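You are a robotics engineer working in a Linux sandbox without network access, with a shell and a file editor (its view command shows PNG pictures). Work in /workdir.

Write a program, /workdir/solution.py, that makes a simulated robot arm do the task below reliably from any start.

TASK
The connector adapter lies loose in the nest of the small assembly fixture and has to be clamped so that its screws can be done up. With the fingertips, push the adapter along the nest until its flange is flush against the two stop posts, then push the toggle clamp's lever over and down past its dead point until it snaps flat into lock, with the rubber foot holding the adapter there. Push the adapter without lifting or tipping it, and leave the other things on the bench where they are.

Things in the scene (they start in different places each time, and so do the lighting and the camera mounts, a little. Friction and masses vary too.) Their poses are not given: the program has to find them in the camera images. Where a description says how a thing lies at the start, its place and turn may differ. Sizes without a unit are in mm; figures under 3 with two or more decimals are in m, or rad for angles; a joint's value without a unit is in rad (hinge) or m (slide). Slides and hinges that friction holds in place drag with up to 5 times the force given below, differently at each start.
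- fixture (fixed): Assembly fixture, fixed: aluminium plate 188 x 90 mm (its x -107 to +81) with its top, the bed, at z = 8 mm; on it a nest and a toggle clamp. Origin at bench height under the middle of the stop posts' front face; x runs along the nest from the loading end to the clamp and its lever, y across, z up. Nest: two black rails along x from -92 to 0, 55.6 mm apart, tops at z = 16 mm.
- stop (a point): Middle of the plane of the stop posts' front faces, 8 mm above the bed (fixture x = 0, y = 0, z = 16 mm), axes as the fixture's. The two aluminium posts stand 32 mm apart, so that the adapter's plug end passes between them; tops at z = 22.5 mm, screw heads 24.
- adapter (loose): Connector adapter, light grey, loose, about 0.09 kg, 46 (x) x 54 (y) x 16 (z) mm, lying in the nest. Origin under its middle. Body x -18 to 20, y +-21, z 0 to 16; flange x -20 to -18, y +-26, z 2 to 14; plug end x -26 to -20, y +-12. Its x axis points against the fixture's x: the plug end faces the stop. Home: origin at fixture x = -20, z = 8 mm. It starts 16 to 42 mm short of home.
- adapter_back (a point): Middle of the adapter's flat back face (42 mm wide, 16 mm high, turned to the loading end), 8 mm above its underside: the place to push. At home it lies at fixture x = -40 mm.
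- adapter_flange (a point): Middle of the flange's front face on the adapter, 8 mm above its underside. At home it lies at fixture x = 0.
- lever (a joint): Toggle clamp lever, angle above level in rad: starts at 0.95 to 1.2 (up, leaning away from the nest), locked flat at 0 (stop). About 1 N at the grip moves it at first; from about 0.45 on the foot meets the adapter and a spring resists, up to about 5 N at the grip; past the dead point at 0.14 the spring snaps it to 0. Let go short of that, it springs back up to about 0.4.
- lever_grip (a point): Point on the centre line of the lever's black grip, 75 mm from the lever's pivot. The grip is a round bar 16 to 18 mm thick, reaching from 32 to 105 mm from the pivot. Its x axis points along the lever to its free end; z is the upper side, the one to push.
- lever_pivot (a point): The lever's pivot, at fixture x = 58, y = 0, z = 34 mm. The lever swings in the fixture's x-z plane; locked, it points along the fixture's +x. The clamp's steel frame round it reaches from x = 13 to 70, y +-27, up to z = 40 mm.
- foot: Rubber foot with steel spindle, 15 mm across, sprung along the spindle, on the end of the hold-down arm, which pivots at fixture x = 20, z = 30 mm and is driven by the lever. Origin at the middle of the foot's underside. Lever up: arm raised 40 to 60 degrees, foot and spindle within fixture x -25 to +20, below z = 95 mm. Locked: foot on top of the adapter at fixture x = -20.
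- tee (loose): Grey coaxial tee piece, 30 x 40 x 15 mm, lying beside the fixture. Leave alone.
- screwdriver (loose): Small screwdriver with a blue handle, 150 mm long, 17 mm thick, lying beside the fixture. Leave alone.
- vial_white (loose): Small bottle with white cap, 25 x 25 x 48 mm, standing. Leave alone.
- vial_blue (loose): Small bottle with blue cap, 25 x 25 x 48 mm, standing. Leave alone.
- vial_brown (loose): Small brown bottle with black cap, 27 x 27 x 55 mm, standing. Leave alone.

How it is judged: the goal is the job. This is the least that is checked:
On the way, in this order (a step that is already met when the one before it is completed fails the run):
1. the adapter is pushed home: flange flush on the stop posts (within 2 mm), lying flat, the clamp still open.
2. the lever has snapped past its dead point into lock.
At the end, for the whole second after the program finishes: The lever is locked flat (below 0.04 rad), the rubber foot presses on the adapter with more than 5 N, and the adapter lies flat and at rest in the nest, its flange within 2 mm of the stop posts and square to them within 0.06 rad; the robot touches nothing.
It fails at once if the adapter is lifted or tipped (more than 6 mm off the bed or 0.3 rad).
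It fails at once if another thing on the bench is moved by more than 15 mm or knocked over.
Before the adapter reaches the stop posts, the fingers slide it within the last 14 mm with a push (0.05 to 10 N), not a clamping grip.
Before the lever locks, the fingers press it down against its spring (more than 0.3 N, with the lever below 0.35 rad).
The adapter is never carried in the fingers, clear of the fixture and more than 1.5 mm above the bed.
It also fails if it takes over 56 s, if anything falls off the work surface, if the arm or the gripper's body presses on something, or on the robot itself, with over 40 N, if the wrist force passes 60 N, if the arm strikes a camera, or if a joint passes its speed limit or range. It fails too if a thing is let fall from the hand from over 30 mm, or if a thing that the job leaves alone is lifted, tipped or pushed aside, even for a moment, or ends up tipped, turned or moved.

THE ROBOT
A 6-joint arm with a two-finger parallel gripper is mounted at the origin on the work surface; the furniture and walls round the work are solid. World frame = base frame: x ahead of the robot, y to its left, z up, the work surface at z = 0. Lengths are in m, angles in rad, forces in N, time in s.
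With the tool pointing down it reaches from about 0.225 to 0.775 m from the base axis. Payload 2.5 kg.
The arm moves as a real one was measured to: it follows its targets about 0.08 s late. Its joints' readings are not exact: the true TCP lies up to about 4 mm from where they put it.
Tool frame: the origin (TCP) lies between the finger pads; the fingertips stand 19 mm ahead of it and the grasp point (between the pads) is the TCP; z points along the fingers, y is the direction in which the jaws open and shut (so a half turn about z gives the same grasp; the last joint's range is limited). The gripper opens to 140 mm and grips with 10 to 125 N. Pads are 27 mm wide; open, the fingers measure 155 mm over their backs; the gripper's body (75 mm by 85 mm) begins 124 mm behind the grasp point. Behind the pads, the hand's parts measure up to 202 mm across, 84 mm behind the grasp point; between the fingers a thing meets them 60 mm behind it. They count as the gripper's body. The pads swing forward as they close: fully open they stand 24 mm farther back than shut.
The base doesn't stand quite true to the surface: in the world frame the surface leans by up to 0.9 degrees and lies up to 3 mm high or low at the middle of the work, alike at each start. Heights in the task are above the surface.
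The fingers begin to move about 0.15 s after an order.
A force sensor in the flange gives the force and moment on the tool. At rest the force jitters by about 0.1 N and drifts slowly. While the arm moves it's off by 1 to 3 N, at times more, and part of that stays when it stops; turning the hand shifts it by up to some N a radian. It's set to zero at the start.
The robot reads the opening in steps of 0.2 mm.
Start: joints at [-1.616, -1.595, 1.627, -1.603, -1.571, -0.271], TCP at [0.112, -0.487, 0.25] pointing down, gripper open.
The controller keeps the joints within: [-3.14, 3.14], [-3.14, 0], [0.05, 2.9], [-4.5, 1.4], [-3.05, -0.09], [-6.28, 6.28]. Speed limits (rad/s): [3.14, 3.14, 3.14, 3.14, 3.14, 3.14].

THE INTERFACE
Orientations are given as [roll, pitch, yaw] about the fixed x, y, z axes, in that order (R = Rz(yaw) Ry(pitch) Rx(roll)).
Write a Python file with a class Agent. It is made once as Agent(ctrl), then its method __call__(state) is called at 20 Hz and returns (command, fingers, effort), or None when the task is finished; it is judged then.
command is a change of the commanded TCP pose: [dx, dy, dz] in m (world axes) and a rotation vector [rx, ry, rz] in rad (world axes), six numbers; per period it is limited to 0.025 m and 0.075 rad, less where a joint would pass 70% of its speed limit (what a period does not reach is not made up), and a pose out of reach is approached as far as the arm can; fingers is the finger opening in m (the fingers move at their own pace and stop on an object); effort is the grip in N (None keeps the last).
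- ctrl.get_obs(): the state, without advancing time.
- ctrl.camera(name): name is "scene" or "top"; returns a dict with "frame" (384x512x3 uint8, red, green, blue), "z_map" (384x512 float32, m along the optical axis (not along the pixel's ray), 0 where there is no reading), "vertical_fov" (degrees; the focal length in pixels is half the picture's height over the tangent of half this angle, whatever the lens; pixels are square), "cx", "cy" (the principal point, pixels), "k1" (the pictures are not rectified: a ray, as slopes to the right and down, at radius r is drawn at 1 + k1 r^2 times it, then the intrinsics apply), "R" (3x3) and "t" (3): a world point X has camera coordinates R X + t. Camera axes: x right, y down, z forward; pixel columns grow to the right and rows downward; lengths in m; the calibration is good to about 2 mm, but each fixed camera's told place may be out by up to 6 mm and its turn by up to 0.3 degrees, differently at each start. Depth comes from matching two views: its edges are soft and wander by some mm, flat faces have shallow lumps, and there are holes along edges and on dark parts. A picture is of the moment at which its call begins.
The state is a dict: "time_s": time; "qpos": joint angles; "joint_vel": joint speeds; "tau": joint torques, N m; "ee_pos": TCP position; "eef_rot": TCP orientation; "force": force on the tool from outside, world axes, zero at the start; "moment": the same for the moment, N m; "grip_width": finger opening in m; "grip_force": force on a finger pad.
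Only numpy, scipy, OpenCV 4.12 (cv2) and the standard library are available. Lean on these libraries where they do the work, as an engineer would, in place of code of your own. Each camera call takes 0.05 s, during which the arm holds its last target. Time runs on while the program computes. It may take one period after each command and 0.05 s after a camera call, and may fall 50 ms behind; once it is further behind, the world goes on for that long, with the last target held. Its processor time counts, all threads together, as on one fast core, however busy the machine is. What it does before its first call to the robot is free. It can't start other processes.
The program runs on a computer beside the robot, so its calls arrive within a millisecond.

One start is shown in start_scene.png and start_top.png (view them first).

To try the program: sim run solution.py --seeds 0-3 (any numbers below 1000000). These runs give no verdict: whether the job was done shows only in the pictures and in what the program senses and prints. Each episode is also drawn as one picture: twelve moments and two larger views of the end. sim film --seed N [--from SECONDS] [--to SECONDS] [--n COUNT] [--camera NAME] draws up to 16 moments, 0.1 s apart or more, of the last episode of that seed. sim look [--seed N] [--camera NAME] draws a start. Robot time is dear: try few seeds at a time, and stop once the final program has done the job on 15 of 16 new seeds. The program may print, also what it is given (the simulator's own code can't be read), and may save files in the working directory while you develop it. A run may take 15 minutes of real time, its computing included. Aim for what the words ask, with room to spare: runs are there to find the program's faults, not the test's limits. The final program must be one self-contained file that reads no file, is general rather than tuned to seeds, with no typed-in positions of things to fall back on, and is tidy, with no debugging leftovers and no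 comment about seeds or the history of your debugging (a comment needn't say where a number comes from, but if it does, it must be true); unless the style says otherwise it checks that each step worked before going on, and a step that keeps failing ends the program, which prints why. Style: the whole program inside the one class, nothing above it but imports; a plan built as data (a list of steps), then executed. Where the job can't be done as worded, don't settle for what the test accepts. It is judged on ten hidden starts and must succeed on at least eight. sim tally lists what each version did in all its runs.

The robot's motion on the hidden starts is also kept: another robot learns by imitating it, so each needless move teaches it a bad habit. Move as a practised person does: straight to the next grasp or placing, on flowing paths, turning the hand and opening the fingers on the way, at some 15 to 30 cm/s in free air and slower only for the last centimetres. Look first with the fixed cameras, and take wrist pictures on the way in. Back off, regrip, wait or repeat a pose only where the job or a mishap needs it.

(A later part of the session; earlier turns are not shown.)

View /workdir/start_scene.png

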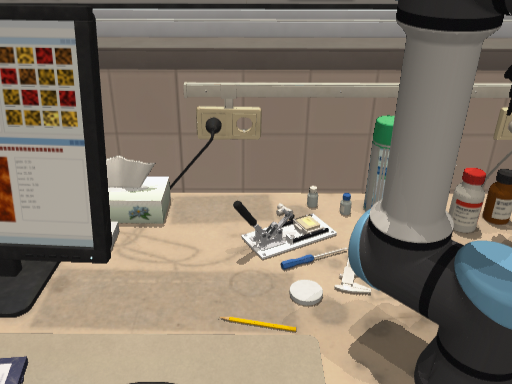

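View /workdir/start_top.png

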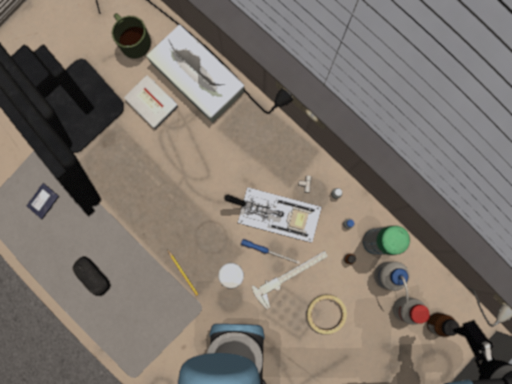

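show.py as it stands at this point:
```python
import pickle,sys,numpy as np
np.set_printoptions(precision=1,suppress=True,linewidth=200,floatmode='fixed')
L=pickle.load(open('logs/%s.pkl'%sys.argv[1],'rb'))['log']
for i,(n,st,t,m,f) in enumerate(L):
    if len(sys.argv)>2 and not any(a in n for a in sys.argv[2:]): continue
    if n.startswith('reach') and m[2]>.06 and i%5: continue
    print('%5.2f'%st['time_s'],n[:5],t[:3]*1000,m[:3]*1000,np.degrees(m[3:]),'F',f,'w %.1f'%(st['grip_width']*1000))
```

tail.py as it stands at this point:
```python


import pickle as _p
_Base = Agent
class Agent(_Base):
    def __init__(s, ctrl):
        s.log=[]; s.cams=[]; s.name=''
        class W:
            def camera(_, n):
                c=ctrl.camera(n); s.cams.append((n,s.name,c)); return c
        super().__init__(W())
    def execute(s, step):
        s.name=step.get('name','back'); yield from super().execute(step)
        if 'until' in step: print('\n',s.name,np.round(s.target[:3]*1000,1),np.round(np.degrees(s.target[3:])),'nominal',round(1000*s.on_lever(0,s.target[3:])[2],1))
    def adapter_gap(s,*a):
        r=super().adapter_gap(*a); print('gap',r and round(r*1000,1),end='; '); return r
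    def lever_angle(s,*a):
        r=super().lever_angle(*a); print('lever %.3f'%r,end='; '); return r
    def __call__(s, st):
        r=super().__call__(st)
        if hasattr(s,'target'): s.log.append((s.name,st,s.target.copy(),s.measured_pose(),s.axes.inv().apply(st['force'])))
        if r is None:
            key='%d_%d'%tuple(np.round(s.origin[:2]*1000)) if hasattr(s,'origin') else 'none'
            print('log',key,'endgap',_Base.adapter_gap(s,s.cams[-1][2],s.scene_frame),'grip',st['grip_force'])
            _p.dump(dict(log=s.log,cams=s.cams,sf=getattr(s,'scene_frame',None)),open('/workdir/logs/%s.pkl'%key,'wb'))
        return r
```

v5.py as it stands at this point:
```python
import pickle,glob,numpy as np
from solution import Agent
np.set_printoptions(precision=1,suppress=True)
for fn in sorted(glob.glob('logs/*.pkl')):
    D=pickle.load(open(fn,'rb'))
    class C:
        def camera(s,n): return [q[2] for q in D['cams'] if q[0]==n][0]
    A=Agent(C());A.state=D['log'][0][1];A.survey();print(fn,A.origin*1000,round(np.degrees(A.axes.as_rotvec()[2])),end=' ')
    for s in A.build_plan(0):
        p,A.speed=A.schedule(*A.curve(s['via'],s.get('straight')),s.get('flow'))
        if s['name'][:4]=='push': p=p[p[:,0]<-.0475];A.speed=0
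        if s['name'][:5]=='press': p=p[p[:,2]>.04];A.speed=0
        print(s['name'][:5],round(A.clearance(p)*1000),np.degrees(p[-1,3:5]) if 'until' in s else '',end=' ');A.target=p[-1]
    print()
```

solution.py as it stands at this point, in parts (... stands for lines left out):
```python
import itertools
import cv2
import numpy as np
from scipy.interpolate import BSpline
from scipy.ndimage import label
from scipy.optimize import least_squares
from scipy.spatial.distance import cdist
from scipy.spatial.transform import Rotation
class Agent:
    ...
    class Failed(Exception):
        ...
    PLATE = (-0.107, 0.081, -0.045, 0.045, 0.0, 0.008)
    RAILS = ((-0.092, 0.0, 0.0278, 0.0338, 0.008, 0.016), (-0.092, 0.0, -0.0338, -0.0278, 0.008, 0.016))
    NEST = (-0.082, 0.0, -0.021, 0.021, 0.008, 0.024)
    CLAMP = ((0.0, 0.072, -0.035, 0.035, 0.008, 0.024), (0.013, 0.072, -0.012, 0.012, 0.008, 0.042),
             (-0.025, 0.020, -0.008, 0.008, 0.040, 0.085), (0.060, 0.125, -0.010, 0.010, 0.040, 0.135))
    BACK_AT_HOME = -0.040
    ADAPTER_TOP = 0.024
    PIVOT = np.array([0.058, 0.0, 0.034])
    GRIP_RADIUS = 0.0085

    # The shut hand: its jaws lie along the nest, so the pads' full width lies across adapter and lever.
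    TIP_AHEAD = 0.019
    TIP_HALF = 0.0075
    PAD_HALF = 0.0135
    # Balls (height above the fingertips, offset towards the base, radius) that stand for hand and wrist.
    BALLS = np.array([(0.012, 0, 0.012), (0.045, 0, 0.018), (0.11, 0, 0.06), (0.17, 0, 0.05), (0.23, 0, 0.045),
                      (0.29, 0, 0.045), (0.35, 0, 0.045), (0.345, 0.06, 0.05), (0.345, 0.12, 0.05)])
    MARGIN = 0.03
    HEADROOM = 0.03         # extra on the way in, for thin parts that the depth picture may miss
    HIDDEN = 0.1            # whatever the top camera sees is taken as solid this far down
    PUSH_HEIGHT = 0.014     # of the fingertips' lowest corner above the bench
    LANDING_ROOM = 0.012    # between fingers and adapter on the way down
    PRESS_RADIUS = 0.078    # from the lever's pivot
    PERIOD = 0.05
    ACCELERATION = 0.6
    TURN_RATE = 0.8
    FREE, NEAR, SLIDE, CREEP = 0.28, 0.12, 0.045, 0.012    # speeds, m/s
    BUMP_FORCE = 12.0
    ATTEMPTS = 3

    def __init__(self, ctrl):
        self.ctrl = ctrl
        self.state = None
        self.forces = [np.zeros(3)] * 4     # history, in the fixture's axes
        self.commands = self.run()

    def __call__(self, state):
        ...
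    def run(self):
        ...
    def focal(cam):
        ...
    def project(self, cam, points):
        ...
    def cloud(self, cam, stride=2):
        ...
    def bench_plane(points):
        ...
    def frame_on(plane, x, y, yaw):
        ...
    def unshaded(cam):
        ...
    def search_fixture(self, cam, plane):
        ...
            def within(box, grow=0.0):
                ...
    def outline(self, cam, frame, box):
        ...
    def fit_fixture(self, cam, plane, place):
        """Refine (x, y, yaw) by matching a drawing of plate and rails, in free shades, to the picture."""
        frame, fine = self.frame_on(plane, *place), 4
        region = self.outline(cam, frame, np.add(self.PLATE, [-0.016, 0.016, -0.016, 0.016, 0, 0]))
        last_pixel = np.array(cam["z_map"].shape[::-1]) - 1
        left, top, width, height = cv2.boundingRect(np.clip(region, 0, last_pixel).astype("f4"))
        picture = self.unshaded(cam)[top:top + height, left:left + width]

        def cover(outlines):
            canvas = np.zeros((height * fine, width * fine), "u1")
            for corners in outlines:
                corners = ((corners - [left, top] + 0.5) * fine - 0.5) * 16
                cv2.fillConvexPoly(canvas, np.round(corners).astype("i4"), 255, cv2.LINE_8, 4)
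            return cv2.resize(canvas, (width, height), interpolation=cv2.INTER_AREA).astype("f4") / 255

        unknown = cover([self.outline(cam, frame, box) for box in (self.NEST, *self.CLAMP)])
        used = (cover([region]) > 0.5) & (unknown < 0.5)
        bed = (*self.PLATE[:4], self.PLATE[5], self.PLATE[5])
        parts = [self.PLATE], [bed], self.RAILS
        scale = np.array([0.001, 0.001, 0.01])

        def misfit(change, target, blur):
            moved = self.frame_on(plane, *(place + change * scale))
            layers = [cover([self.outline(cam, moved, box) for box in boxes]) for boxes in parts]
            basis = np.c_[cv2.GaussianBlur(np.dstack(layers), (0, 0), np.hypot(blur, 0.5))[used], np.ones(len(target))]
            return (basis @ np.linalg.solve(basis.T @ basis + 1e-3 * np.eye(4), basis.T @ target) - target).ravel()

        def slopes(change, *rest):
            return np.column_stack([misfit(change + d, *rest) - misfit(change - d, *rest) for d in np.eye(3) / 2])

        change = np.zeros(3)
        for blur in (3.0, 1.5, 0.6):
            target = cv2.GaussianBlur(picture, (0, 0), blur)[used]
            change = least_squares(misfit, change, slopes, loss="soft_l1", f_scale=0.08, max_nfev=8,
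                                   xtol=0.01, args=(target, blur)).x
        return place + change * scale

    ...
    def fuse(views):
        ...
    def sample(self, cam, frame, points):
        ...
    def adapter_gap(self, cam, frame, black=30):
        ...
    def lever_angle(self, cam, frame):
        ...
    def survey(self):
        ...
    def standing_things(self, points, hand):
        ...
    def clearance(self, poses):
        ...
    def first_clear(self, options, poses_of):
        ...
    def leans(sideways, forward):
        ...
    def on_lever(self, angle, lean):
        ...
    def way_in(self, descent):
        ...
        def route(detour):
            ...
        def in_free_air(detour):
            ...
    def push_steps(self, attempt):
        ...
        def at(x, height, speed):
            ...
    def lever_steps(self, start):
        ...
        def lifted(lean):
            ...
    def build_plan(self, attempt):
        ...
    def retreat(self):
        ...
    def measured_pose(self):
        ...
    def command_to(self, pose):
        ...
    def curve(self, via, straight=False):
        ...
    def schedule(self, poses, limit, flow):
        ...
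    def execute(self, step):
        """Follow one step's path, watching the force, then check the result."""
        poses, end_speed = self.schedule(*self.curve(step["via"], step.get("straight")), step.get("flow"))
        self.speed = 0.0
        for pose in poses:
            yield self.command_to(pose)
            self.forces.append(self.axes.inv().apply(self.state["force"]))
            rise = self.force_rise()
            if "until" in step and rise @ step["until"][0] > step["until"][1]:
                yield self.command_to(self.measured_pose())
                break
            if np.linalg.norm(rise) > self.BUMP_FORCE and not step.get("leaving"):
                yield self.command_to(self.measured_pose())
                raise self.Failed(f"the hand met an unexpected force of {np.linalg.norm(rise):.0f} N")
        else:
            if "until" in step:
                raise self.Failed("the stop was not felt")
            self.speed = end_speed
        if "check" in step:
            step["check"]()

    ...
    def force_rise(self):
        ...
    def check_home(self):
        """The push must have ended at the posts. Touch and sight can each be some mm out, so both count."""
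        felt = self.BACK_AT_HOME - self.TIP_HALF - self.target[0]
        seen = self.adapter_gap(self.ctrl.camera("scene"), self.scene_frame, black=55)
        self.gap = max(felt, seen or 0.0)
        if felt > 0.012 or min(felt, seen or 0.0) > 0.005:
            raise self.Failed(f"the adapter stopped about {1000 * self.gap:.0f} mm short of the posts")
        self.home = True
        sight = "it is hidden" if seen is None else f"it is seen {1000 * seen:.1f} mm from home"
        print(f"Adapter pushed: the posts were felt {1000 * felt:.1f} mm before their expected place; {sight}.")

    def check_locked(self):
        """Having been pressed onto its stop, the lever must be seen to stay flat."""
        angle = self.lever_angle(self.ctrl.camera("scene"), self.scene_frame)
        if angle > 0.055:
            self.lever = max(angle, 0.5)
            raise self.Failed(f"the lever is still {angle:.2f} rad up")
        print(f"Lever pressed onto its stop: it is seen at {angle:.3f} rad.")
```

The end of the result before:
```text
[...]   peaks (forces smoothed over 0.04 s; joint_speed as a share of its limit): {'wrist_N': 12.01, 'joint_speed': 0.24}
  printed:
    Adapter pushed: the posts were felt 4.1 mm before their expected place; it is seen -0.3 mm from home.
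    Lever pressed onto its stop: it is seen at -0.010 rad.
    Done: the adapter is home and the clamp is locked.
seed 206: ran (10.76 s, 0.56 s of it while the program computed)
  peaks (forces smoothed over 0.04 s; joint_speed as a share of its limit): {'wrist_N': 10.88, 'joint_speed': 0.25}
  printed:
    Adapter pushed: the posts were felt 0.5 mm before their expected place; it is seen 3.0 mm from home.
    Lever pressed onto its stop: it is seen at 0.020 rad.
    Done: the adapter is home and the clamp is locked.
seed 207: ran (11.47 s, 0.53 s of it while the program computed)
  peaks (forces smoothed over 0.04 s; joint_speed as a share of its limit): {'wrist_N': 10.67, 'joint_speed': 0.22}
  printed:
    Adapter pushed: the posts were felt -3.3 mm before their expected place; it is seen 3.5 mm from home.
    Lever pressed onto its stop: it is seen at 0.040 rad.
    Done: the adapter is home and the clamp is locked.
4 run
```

```bash
cd /workdir; sed -i 's/def adapter_gap(s,\*a)/def adapter_gap(s,*a,**k)/; s/super().adapter_gap(\*a)/super().adapter_gap(*a,**k)/' tail.py; cat solution.py tail.py | sed 's/ATTEMPTS = 3/ATTEMPTS = 1/' > dev.py; sim run dev.py --seeds 203; k=$(ls -t logs|head -1|sed s/.pkl//); python3 show.py $k press | tail -14; python3 - $k <<'E'
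import pickle,sys,numpy as np,cv2
from solution import Agent
A=Agent.__new__(Agent);D=pickle.load(open('logs/%s.pkl'%sys.argv[1],'rb'));f=D['sf'];r=[]
for n,_,c in [D['cams'][1],D['cams'][-1]]:
    im=cv2.resize(c['frame'],None,fx=6,fy=6,interpolation=cv2.INTER_CUBIC)
    for b in(A.PLATE,*A.RAILS,(.09,.163,0,0,.034,.034)): cv2.polylines(im,[((A.outline(c,f,b)+.5)*6-.5).round().astype('i4')],True,(255,0,0))
    u,v=(A.project(c,f[0])*6).astype(int);r.append(im[v-350:v+300,u-560:u+380])
cv2.imwrite('t.png',np.hstack(r)[...,::-1])
E
```

View /workdir/t.png

```text
seed 203: ran (11.32 s, 0.57 s of it while the program computed)
  peaks (forces smoothed over 0.04 s; joint_speed as a share of its limit): {'wrist_N': 7.79, 'joint_speed': 0.26}
  printed:
    gap 33.7; gap 35.7; lever 1.145; gap 1.2; Adapter pushed: the posts were felt 5.8 mm before their expected place; it is seen 1.2 mm from home.
    
     push the adapter home [-53.3   0.   17.5] [-15.   3.  -0.] nominal 42.9
    
     press the lever into lock [ 1.356e+02 -1.000e-01  4.050e+01] [-0.  0. -0.] nominal 42.5
    lever 0.070; Step 'lift off' failed: the lever is still 0.07 rad up
    Giving up after 1 attempts.
    log 595_-33 endgap 0.0034999999999999545 grip 0.0
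seed 203 drawn, picture: /workdir/pics/film_45_203.png
1 run
 8.28 press [135.1   0.0  46.6] [134.9  -0.1  48.1] [-0.0  0.0 -0.0] F [-1.2 -2.8  0.4] w -0.0
 8.32 press [135.2   0.0  46.0] [135.0  -0.1  47.5] [-0.0  0.0 -0.0] F [-1.3 -3.0  0.7] w -0.0
 8.38 press [135.2   0.0  45.4] [135.1  -0.1  46.9] [-0.0  0.0 -0.0] F [-1.0 -2.3  0.5] w -0.0
 8.43 press [135.3   0.0  44.8] [135.1  -0.0  46.3] [-0.0  0.0 -0.0] F [-1.0 -2.7  0.6] w -0.0
 8.47 press [135.3   0.0  44.2] [135.2  -0.0  45.7] [-0.0 -0.0 -0.0] F [-0.9 -2.5  0.3] w -0.0
 8.53 press [135.4   0.0  43.7] [135.3  -0.0  45.1] [-0.0 -0.0  0.0] F [-0.5 -2.7  0.7] w 0.0
 8.57 press [135.4   0.0  43.1] [135.3  -0.0  44.5] [-0.0 -0.0  0.0] F [-0.5 -2.8  0.5] w 0.0
 8.62 press [135.4   0.0  42.5] [135.4  -0.0  43.9] [-0.0 -0.0  0.0] F [-0.7 -2.9  0.6] w 0.0
 8.68 press [135.5   0.0  41.9] [135.4  -0.0  43.3] [-0.0 -0.0  0.0] F [-0.9 -3.1  0.0] w 0.0
 8.72 press [135.5   0.0  41.3] [135.4  -0.0  42.7] [-0.0 -0.0  0.0] F [-1.4 -3.2 -0.0] w 0.0
 8.78 press [135.6   0.0  40.7] [135.5  -0.0  42.1] [-0.0 -0.0  0.0] F [-1.0 -2.7 -0.4] w 0.0
 8.82 press [135.6   0.0  40.1] [135.5  -0.0  41.5] [-0.0 -0.0  0.0] F [-0.9 -2.4 -0.1] w 0.0
 8.88 press [135.7   0.0  39.5] [135.6  -0.0  40.9] [-0.0 -0.0  0.0] F [-1.0 -2.2 -0.5] w 0.0
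 8.93 press [135.6  -0.1  40.5] [135.6  -0.1  40.5] [-0.0  0.0 -0.0] F [-1.3 -0.5  5.8] w 0.0
```

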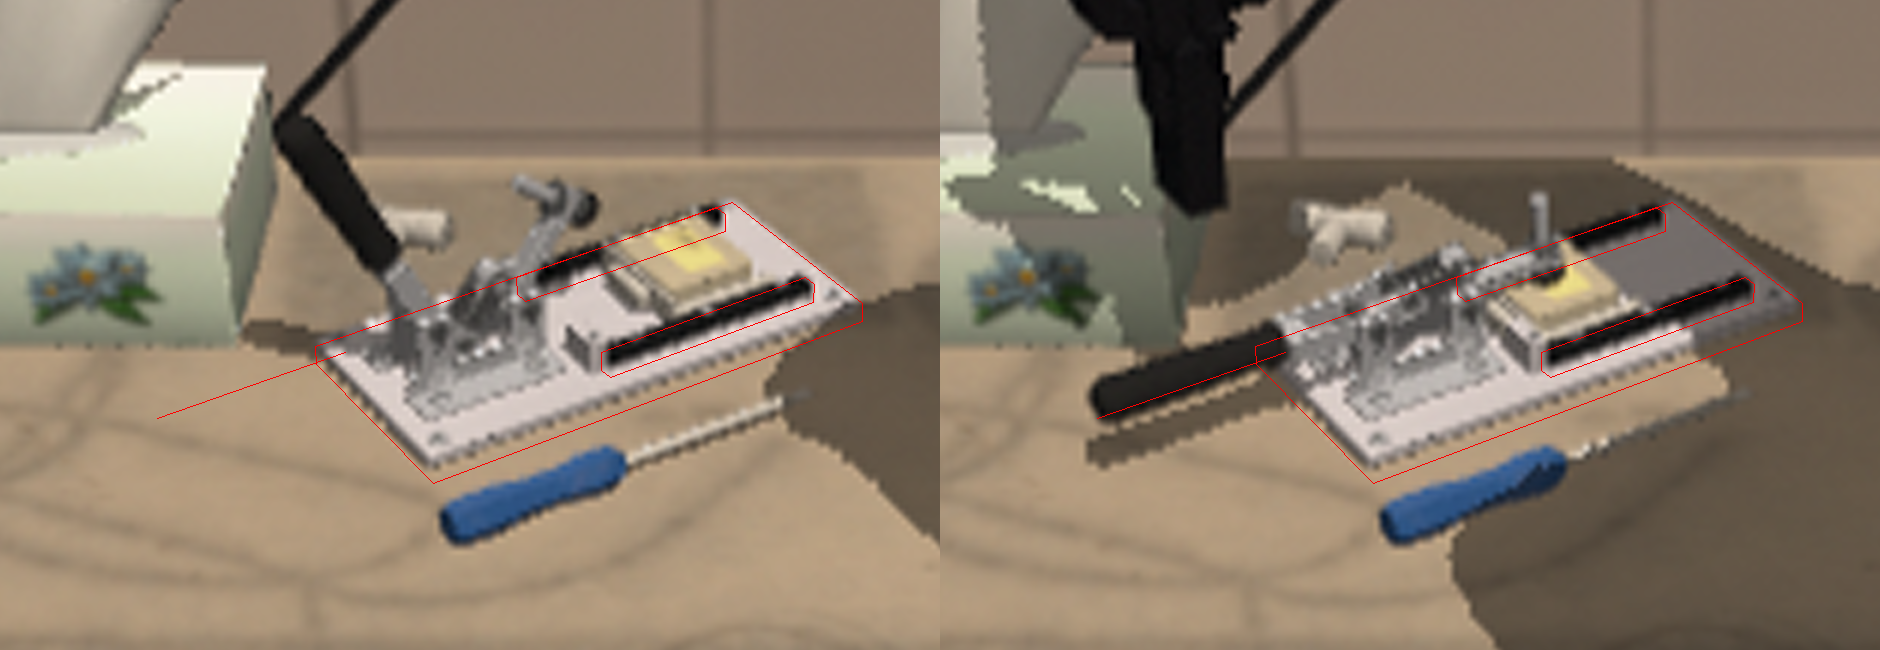

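```bash
cd /workdir; cat > v8.py <<'E'
import pickle,glob,numpy as np,cv2
np.set_printoptions(precision=1,suppress=True,linewidth=200)
L=[pickle.load(open(f,'rb'))['cams'] for f in sorted(glob.glob('logs/*.pkl'))]
d=pickle.load(open('data/s111.pkl','rb'));L.append([(0,0,d['top'][0]),(0,0,d['scene'][0])])
src=open('solution.py').read()
V={'base':[],
'iter':[("max_nfev=8","max_nfev=30"),("xtol=0.01","xtol=0.001")],
'noside':[("parts = [self.PLATE], [bed], self.RAILS","parts = [self.PLATE], self.RAILS"),("np.eye(4)","np.eye(3)")],
'bedonly':[("parts = [self.PLATE], [bed], self.RAILS","parts = [bed], self.RAILS"),("np.eye(4)","np.eye(3)")],
'noside_first':[("parts = [self.PLATE], [bed], self.RAILS","parts = [self.PLATE], self.RAILS, [bed]"),("for boxes in parts]","for boxes in parts[:2+(blur<1)]]"),("np.eye(4)","np.eye(len(basis.T))")],
'blur2':[("(3.0, 1.5, 0.6)","(1.5, 0.6)")],
'lin':[('loss="soft_l1"','loss="linear"')],
}
V['noside_first_iter']=V['noside_first']+V['iter']
g={};exec(src,g);A0=g['Agent'].__new__(g['Agent']);pre=[]
for cs in L:
    P=A0.cloud(cs[0][2]);pre.append(A0.search_fixture(cs[0][2],A0.bench_plane(P[np.hypot(P[:,0],P[:,1])<.775])))
for k,rs in V.items():
    s=src
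    for a,b in rs: assert a in s,a; s=s.replace(a,b)
    g={};exec(s,g);A=g['Agent'].__new__(g['Agent']);o=[]
    for cs,place in zip(L,pre):
        y=[]
        for _,_,c in cs[:2]:
            P=A.cloud(c);pl=A.bench_plane(P[np.hypot(*(P[:,:2]-place[:2]).T)<.25]);place=A.fit_fixture(c,pl,place);y.append(place[2])
        f=A.frame_on(pl,*place)
        o.append([100*A.lever_angle(cs[-1][2],f) if len(cs)>2 else np.nan,np.degrees(y[1]-y[0]),1000*(A.adapter_gap(cs[2][2],f,55) or 0) if len(cs)>2 else np.nan])
    print(k);print(np.array(o).T)
E
python3 v8.py
```

```text
base
[[ 4.5  0.5  1.5  2.   2.   3.   2.   0.5  7.   nan]
 [ 0.   0.2  0.2  0.2  0.3  0.3  0.4 -0.2  0.6  0.1]
 [ 1.5  1.2  3.2  1.7  2.2  1.5  1.2  0.2  1.2  nan]]
iter
[[ 4.5  0.5  1.   1.5  2.5  3.   2.5  1.  -0.5  nan]
 [-0.1  0.2  0.2  0.   0.3  0.2  0.5 -0.2 -0.5  0. ]
 [ 1.5  1.2  3.   1.7  2.7  1.7  1.2  0.2 -0.8  nan]]
noside
[[-2.5 -5.5 -2.5 -3.  -0.5 -3.  -2.5 -4.  41.   nan]
 [-1.8 -1.2 -0.4 -1.2 -0.  -1.  -0.3 -1.5 10.9 -1.1]
 [-0.3  0.7  1.2  1.5  1.2  1.  -0.  -0.  -3.3  nan]]
bedonly
[[8.5 6.5 5.  6.  8.  7.  5.5 3.  6.5 nan]
 [0.9 0.7 1.  0.9 0.9 1.1 0.8 0.4 0.6 1.2]
 [2.5 4.2 6.  3.  7.  3.2 2.5 1.  1.2 nan]]
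noside_first
[[ 3.5 -1.5  1.   2.   2.   2.   1.   0.  38.5  nan]
 [-0.3 -0.3  0.3  0.1  0.3  0.1  0.2 -0.4 10.2 -0.3]
 [ 1.   1.7  3.   1.5  2.2  1.5  1.   0.2 -2.8  nan]]
blur2
[[ 4.5 -0.5  1.   1.   2.   4.   2.   0.5  6.5  nan]
 [-0.   0.2  0.1 -0.3  0.3  0.5  0.4 -0.3 -0.2 -0.2]
 [ 1.5  1.5  3.2  1.5  2.5  1.7  1.2 -0.3  1.7  nan]]
lin
[[ 3.5  1.   1.   2.   2.5  3.   2.   1.   8.5  nan]
 [-0.7  0.4  0.1  0.   0.4  0.3  0.4 -0.1 -0.4 -0.4]
 [ 1.2  1.7  3.5  1.7  2.5  1.7  1.5  0.2  4.   nan]]
noside_first_iter
[[ 5.  -0.5  1.   1.5  2.   3.   2.   0.5 38.5  nan]
 [-0.   0.1  0.2  0.   0.3  0.4  0.4 -0.4 10.3 -0.6]
 [ 1.2  1.5  3.   1.7  2.5  1.7  1.2  0.2 -2.8  nan]]
```

```bash
cd /workdir; python3 - <<'E'
s=open('solution.py').read()
def R(a,b):
    global s
    assert a in s,a
    s=s.replace(a,b)
R("max_nfev=8","max_nfev=30");R("xtol=0.01","xtol=0.001")
a=s.index('    def check_locked')
s=s[:a]+'''    def check_locked(self):
        """The lever must have stayed flat. A small angle counts only if touch and sight both show it."""
        felt = (self.contact[2] - self.on_lever(0, self.contact[3:])[2]) / self.PRESS_RADIUS
        seen = self.lever_angle(self.ctrl.camera("scene"), self.scene_frame)
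        if seen > self.DEAD_POINT or (seen > 0.04 and felt > 0.01):
            self.lever = max(seen, 0.5)
            raise self.Failed(f"the lever is still {seen:.2f} rad up")
        print(f"Lever pressed: its stop was felt at {felt:.3f} rad; it is seen at {seen:.3f} rad.")
'''
R("    GRIP_RADIUS = 0.0085\n","    GRIP_RADIUS = 0.0085\n    DEAD_POINT = 0.14\n")
R('''step["until"][1]:
                yield self.command_to(self.measured_pose())
''','''step["until"][1]:
                self.contact = self.measured_pose()
                yield self.command_to(self.contact)
''')
R("self.TIP_HALF - self.target[0]","self.TIP_HALF - self.contact[0]")
R("        self.state = None\n","        self.state = None\n        self.contact = None                 # hand pose at which the last stop was felt\n")
open('solution.py','w').write(s)
E
cat > v9.py <<'E'
import pickle,glob,numpy as np,time
from solution import Agent
np.set_printoptions(precision=1,suppress=True,linewidth=200)
L=[[q[2] for q in pickle.load(open(f,'rb'))['cams'][:2]] for f in sorted(glob.glob('logs/*.pkl'))]
for f in (0,2,3,4,111): d=pickle.load(open(f'data/s{f}.pkl','rb'));L.append([d['top'][0],d['scene'][0]])
A=Agent.__new__(Agent);rng=np.random.default_rng(0)
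for cs in L:
    P=A.cloud(cs[0]);place=A.search_fixture(cs[0],A.bench_plane(P[np.hypot(P[:,0],P[:,1])<.775]));r=[]
    for c,sp in zip(cs,([.003,.003,.05],[.009,.009,.015])):
        P=A.cloud(c);pl=A.bench_plane(P[np.hypot(*(P[:,:2]-place[:2]).T)<.25]);t=time.time();place=A.fit_fixture(c,pl,place);t=time.time()-t
        E=np.array([A.fit_fixture(c,pl,place+rng.uniform(-1,1,3)*sp)-place for _ in range(8)])*[1000,1000,57.3]
        r+=[abs(E).max(0),round(t,2)]
    print(*r)
E
python3 v9.py
```

```text
[0.2 0.2 0.2] 0.06 [2.5 1.2 0.4] 0.06
[0.  0.1 0.1] 0.04 [0.5 0.3 0.2] 0.06
[0.2 0.1 0.1] 0.05 [0.2 0.5 0.1] 0.06
[0.1 0.2 0.1] 0.06 [0.7 0.4 0.3] 0.05
[0.1 0.1 0.1] 0.07 [0.6 0.7 0.2] 0.07
[0.1 0.4 0.1] 0.05 [0.7 0.2 0.2] 0.07
[0.1 0.1 0.1] 0.05 [0.7 0.4 0.3] 0.05
[0.1 0.2 0.1] 0.06 [0.5 0.4 0.3] 0.07
[0.2 0.2 0.2] 0.06 [0.9 0.4 0.4] 0.1
[0.3 0.2 0.1] 0.06 [0.8 0.7 0.2] 0.04
[0.2 0.3 0.1] 0.05 [1.3 0.8 0.3] 0.07
[0.2 0.1 0.1] 0.05 [0.4 0.4 0.4] 0.07
[0.1 0.1 0. ] 0.07 [0.5 0.1 0.3] 0.05
[0.  0.1 0. ] 0.05 [1.7 1.5 0.2] 0.05
```

```bash
cd /workdir; for r in 203 300-303 304-307; do sim run solution.py --seeds $r | grep -v -e drawn -e printed | sed 's/peaks (.*): //'; done
```

```text
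seed 203: ran (11.12 s, 0.62 s of it while the program computed)
  {'wrist_N': 11.68, 'joint_speed': 0.26}
    Adapter pushed: the posts were felt 5.2 mm before their expected place; it is seen -0.8 mm from home.
    Lever pressed: its stop was felt at -0.030 rad; it is seen at -0.005 rad.
    Done: the adapter is home and the clamp is locked.
1 run
seed 300: ran (10.63 s, 0.53 s of it while the program computed)
  {'wrist_N': 13.78, 'joint_speed': 0.22}
    Adapter pushed: the posts were felt 0.7 mm before their expected place; it is seen 0.7 mm from home.
    Lever pressed: its stop was felt at -0.008 rad; it is seen at 0.015 rad.
    Done: the adapter is home and the clamp is locked.
seed 301: ran (11.09 s, 0.54 s of it while the program computed)
  {'wrist_N': 12.67, 'joint_speed': 0.22}
    Adapter pushed: the posts were felt 0.2 mm before their expected place; it is seen 6.0 mm from home.
    Lever pressed: its stop was felt at -0.025 rad; it is seen at 0.045 rad.
    Done: the adapter is home and the clamp is locked.
seed 302: ran (10.91 s, 0.56 s of it while the program computed)
  {'wrist_N': 8.9, 'joint_speed': 0.22}
    Adapter pushed: the posts were felt 1.6 mm before their expected place; it is seen 0.7 mm from home.
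    Lever pressed: its stop was felt at -0.004 rad; it is seen at 0.020 rad.
    Done: the adapter is home and the clamp is locked.
seed 303: ran (11.37 s, 0.53 s of it while the program computed)
  {'wrist_N': 7.2, 'joint_speed': 0.23}
    Adapter pushed: the posts were felt 0.3 mm before their expected place; it is seen 1.5 mm from home.
    Lever pressed: its stop was felt at -0.065 rad; it is seen at 0.020 rad.
    Done: the adapter is home and the clamp is locked.
4 run
seed 304: ran (11.14 s, 0.49 s of it while the program computed)
  {'wrist_N': 9.79, 'joint_speed': 0.23}
    Adapter pushed: the posts were felt 3.3 mm before their expected place; it is seen 1.7 mm from home.
    Lever pressed: its stop was felt at -0.033 rad; it is seen at 0.020 rad.
    Done: the adapter is home and the clamp is locked.
seed 305: ran (10.78 s, 0.48 s of it while the program computed)
  {'wrist_N': 12.12, 'joint_speed': 0.24}
    Adapter pushed: the posts were felt 8.2 mm before their expected place; it is seen -0.0 mm from home.
    Lever pressed: its stop was felt at -0.031 rad; it is seen at 0.015 rad.
    Done: the adapter is home and the clamp is locked.
seed 306: ran (10.74 s, 0.49 s of it while the program computed)
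  {'wrist_N': 12.84, 'joint_speed': 0.23}
    Adapter pushed: the posts were felt 0.5 mm before their expected place; it is seen -1.0 mm from home.
    Lever pressed: its stop was felt at -0.009 rad; it is seen at 0.020 rad.
    Done: the adapter is home and the clamp is locked.
seed 307: ran (10.62 s, 0.53 s of it while the program computed)
  {'wrist_N': 8.6, 'joint_speed': 0.22}
    Adapter pushed: the posts were felt 8.6 mm before their expected place; it is seen 2.7 mm from home.
    Lever pressed: its stop was felt at -0.011 rad; it is seen at 0.025 rad.
    Done: the adapter is home and the clamp is locked.
4 run
```

```bash
cd /workdir; for r in 308-311 312-315; do sim run solution.py --seeds $r | grep -v -e drawn -e printed | sed 's/peaks (.*): //'; done; sim tally | tail -6
python3 - <<'E'
import cv2,glob,numpy as np
A=[];B=[]
for s in range(300,316):
    im=cv2.imread(glob.glob(f'pics/film_*_{s}.png')[0])
    a=cv2.resize(im[675+205:675+365,600+140:600+400],(500,308),interpolation=cv2.INTER_CUBIC);cv2.putText(a,str(s),(5,20),0,.7,(0,0,255),2);A.append(a)
    b=cv2.resize(im[675+150:675+300,235:395],(500,469),interpolation=cv2.INTER_CUBIC);cv2.putText(b,str(s),(5,20),0,.7,(0,0,255),2);B.append(b)
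for n,ims in(('t',A),('s',B)):cv2.imwrite(n+'.png',np.vstack([np.hstack(ims[i:i+4]) for i in range(0,16,4)]))
E
```

View /workdir/t.png

View /workdir/s.png

```text
seed 308: ran (11.38 s, 0.58 s of it while the program computed)
  {'wrist_N': 7.72, 'joint_speed': 0.26}
    Adapter pushed: the posts were felt -0.3 mm before their expected place; it is seen 0.5 mm from home.
    Lever pressed: its stop was felt at 0.004 rad; it is seen at 0.010 rad.
    Done: the adapter is home and the clamp is locked.
seed 309: ran (11.79 s, 0.54 s of it while the program computed)
  {'wrist_N': 10.52, 'joint_speed': 0.22}
    Adapter pushed: the posts were felt 0.9 mm before their expected place; it is seen 0.7 mm from home.
    Lever pressed: its stop was felt at -0.078 rad; it is seen at 0.015 rad.
    Done: the adapter is home and the clamp is locked.
seed 310: ran (11.65 s, 0.55 s of it while the program computed)
  {'wrist_N': 12.85, 'joint_speed': 0.23}
    Adapter pushed: the posts were felt 0.6 mm before their expected place; it is seen 1.7 mm from home.
    Lever pressed: its stop was felt at -0.070 rad; it is seen at -0.005 rad.
    Done: the adapter is home and the clamp is locked.
seed 311: ran (11.56 s, 0.56 s of it while the program computed)
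  {'wrist_N': 11.83, 'joint_speed': 0.23}
    Adapter pushed: the posts were felt 5.7 mm before their expected place; it is seen 3.5 mm from home.
    Lever pressed: its stop was felt at -0.068 rad; it is seen at 0.015 rad.
    Done: the adapter is home and the clamp is locked.
4 run
seed 312: ran (11.19 s, 0.59 s of it while the program computed)
  {'wrist_N': 11.82, 'joint_speed': 0.23}
    Adapter pushed: the posts were felt -0.8 mm before their expected place; it is seen -0.8 mm from home.
    Lever pressed: its stop was felt at -0.007 rad; it is seen at 0.010 rad.
    Done: the adapter is home and the clamp is locked.
seed 313: ran (10.97 s, 0.52 s of it while the program computed)
  {'wrist_N': 13.37, 'joint_speed': 0.24}
    Adapter pushed: the posts were felt 0.9 mm before their expected place; it is seen 0.5 mm from home.
    Lever pressed: its stop was felt at -0.016 rad; it is seen at 0.015 rad.
    Done: the adapter is home and the clamp is locked.
seed 314: ran (11.21 s, 0.56 s of it while the program computed)
  {'wrist_N': 9.29, 'joint_speed': 0.27}
    Adapter pushed: the posts were felt 0.9 mm before their expected place; it is seen 2.2 mm from home.
    Lever pressed: its stop was felt at -0.011 rad; it is seen at 0.015 rad.
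    Done: the adapter is home and the clamp is locked.
seed 315: ran (11.07 s, 0.52 s of it while the program computed)
  {'wrist_N': 7.58, 'joint_speed': 0.26}
    Adapter pushed: the posts were felt -1.2 mm before their expected place; it is seen 0.7 mm from home.
    Lever pressed: its stop was felt at -0.019 rad; it is seen at 0.005 rad.
    Done: the adapter is home and the clamp is locked.
4 run
version 5, dev.py: 5 runs, on seeds 7-11; peak wrist force 14 N, highest fall 0 mm, largest shift of a thing to be left alone 0 mm
version 6, dev.py: 1 runs, on seeds 0; peak wrist force 10 N, highest fall 0 mm, largest shift of a thing to be left alone 0 mm
version 7, solution.py: 16 runs, on seeds 100-115; peak wrist force 14 N, highest fall 0 mm, largest shift of a thing to be left alone 0 mm
version 8, solution.py: 8 runs, on seeds 200-207; peak wrist force 12 N, highest fall 0 mm, largest shift of a thing to be left alone 0 mm
version 9, dev.py: 1 runs, on seeds 203; peak wrist force 8 N, highest fall 0 mm, largest shift of a thing to be left alone 0 mm
version 10, solution.py as it stands: 17 runs, on seeds 203,300-315; peak wrist force 14 N, highest fall 0 mm, largest shift of a thing to be left alone 0 mm
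```

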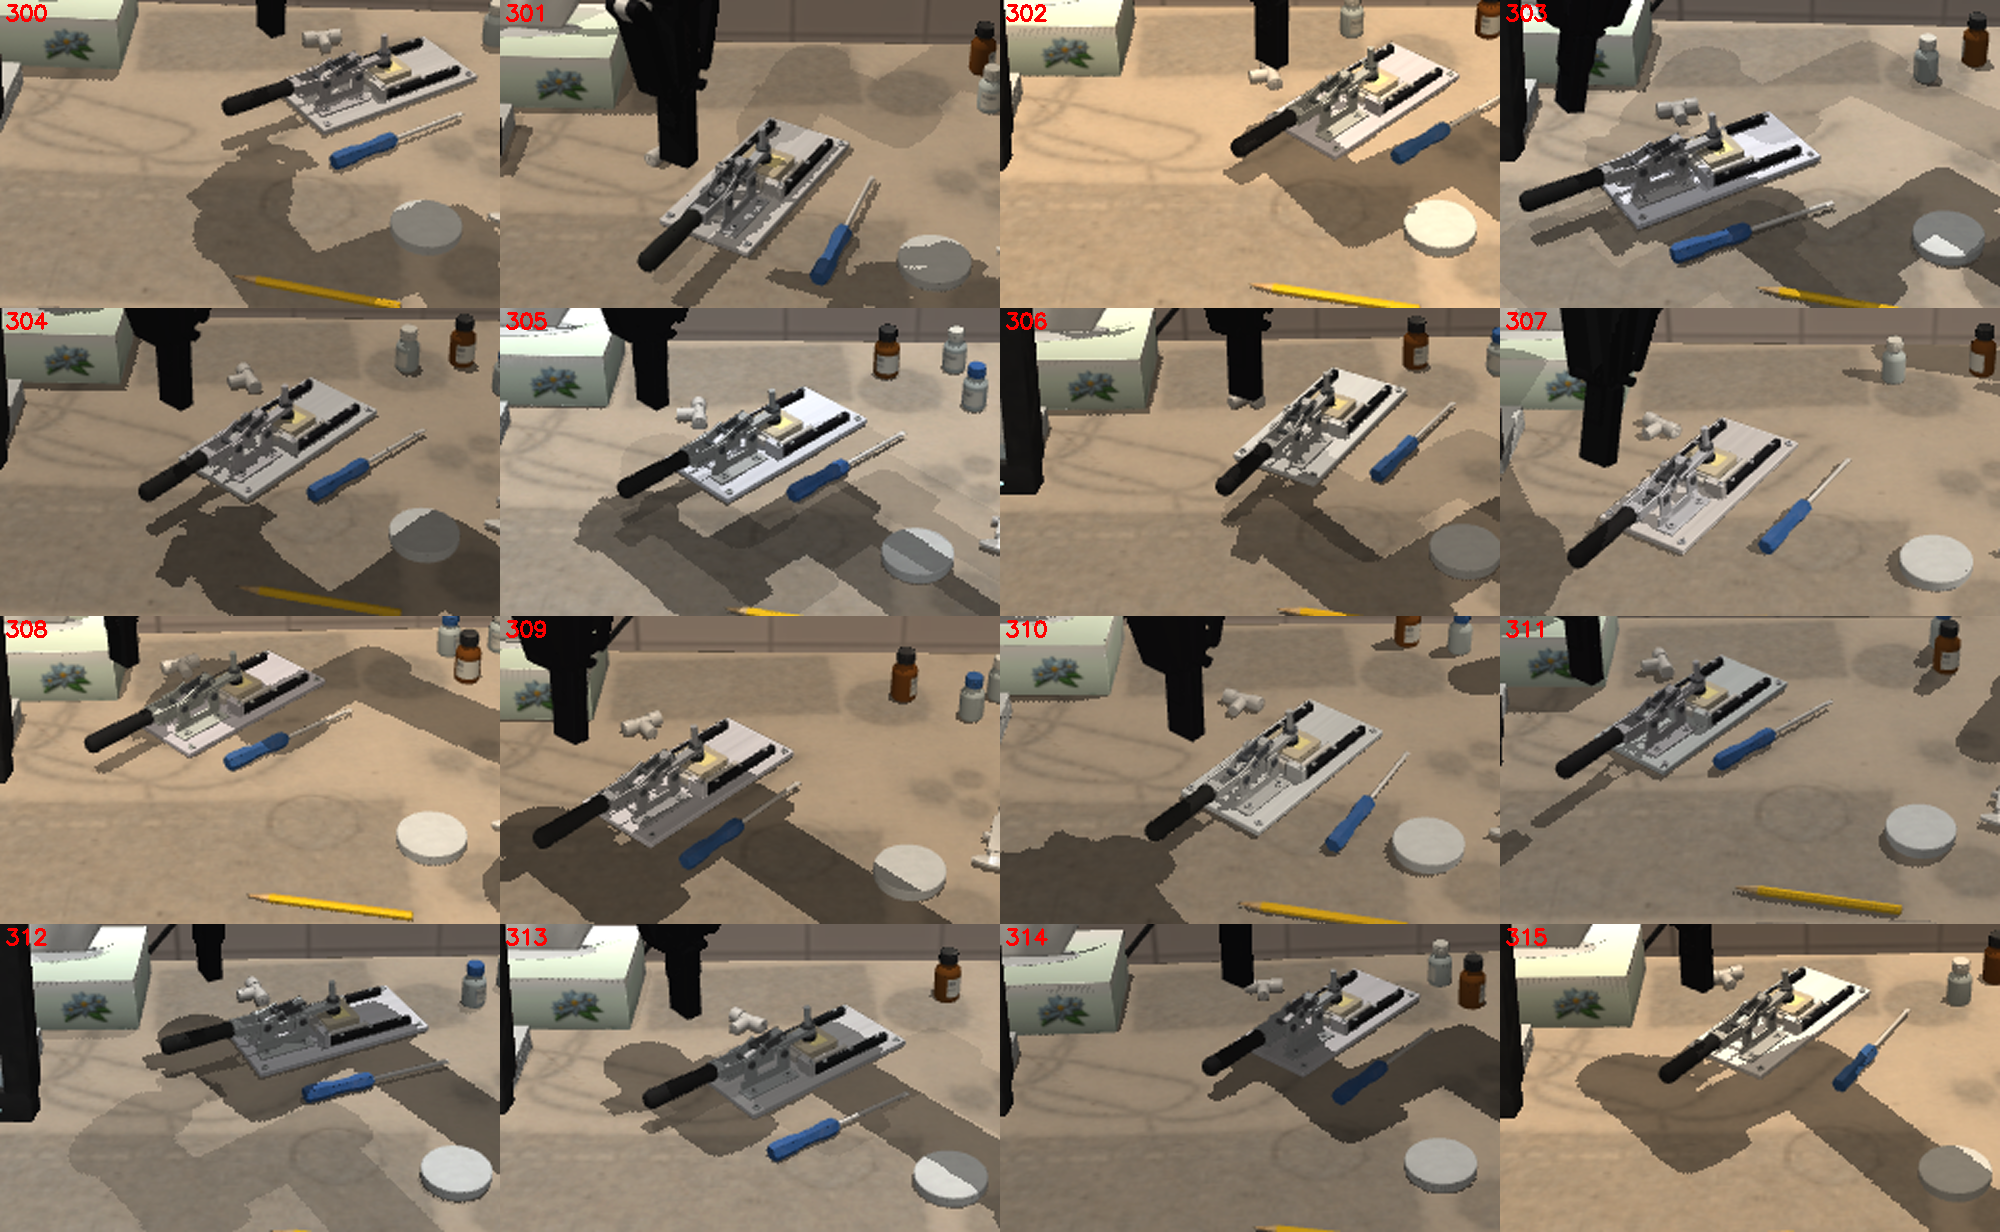

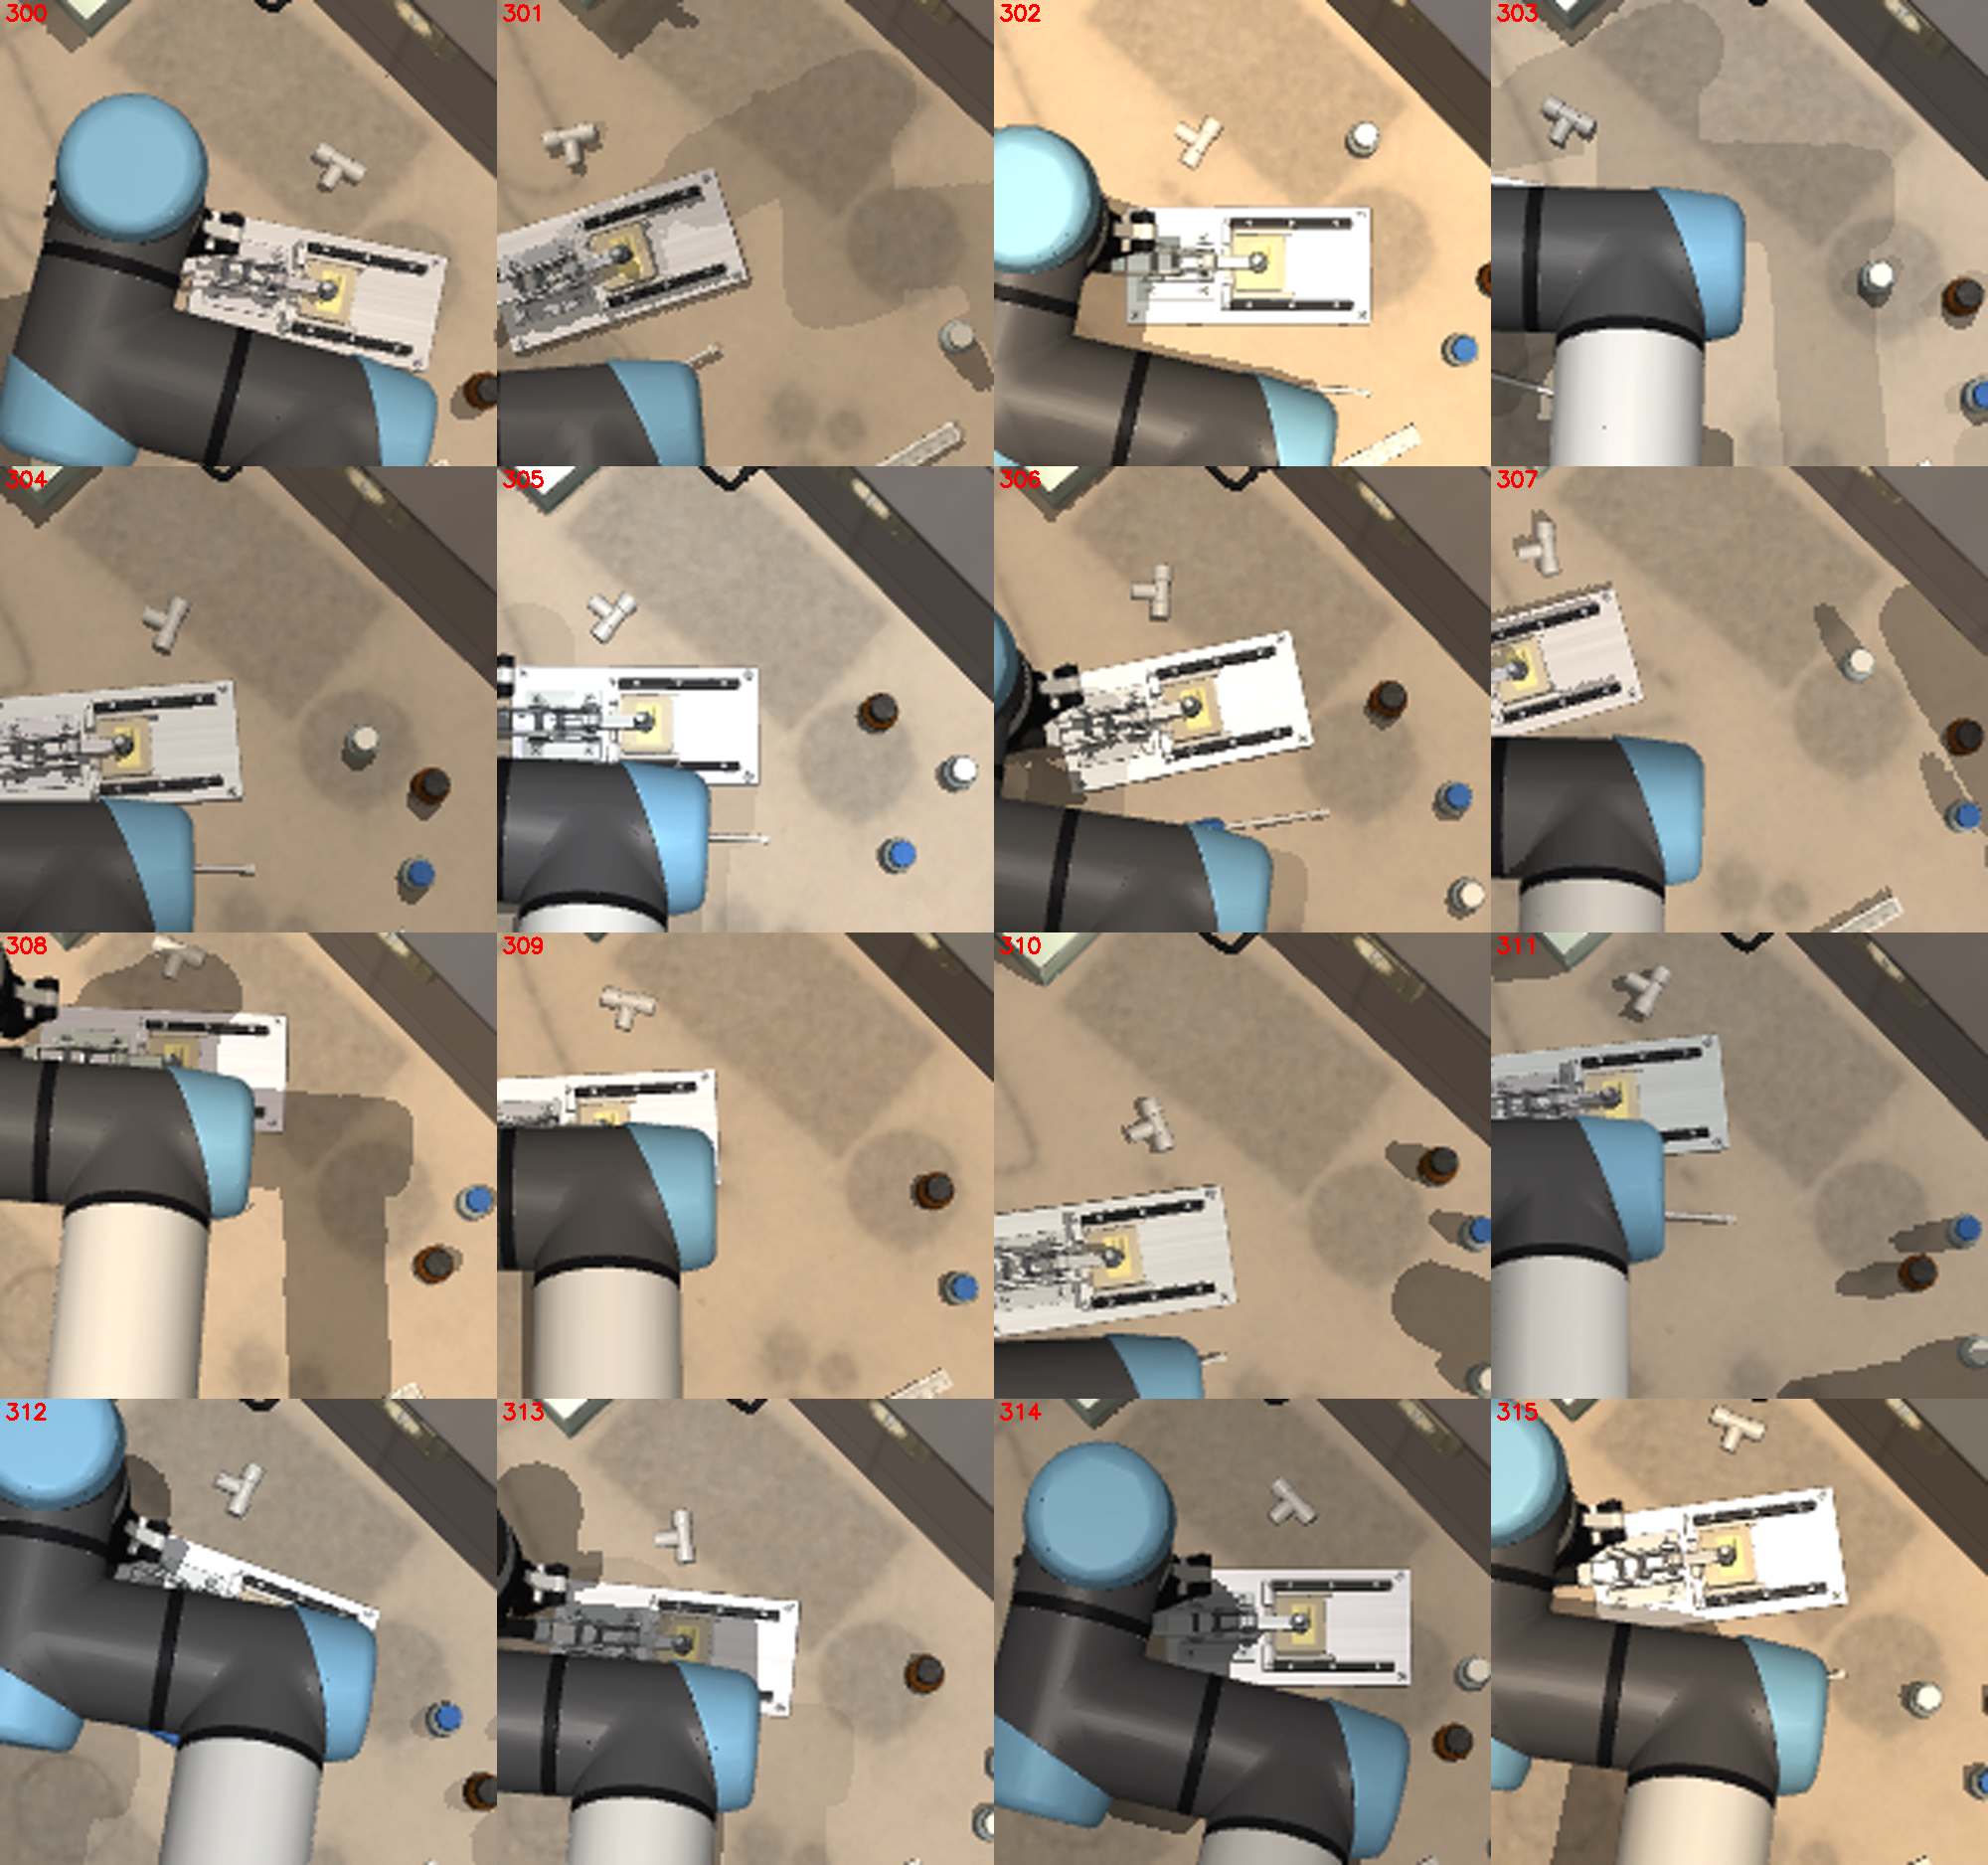

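```bash
cd /workdir; mkdir -p scratch; mv v*.py u.py cap.py dev.py old.py tail.py show.py pics.py t.png s.png data logs scratch/; rm -rf __pycache__; grep -n -i -E "seed|open\(|pickle" solution.py; awk 'length>120' solution.py; wc -l solution.py; sim tally | tail -1
```

```text
495 solution.py
version 10, solution.py as it stands: 17 runs, on seeds 203,300-315; peak wrist force 14 N, highest fall 0 mm, largest shift of a thing to be left alone 0 mm
```

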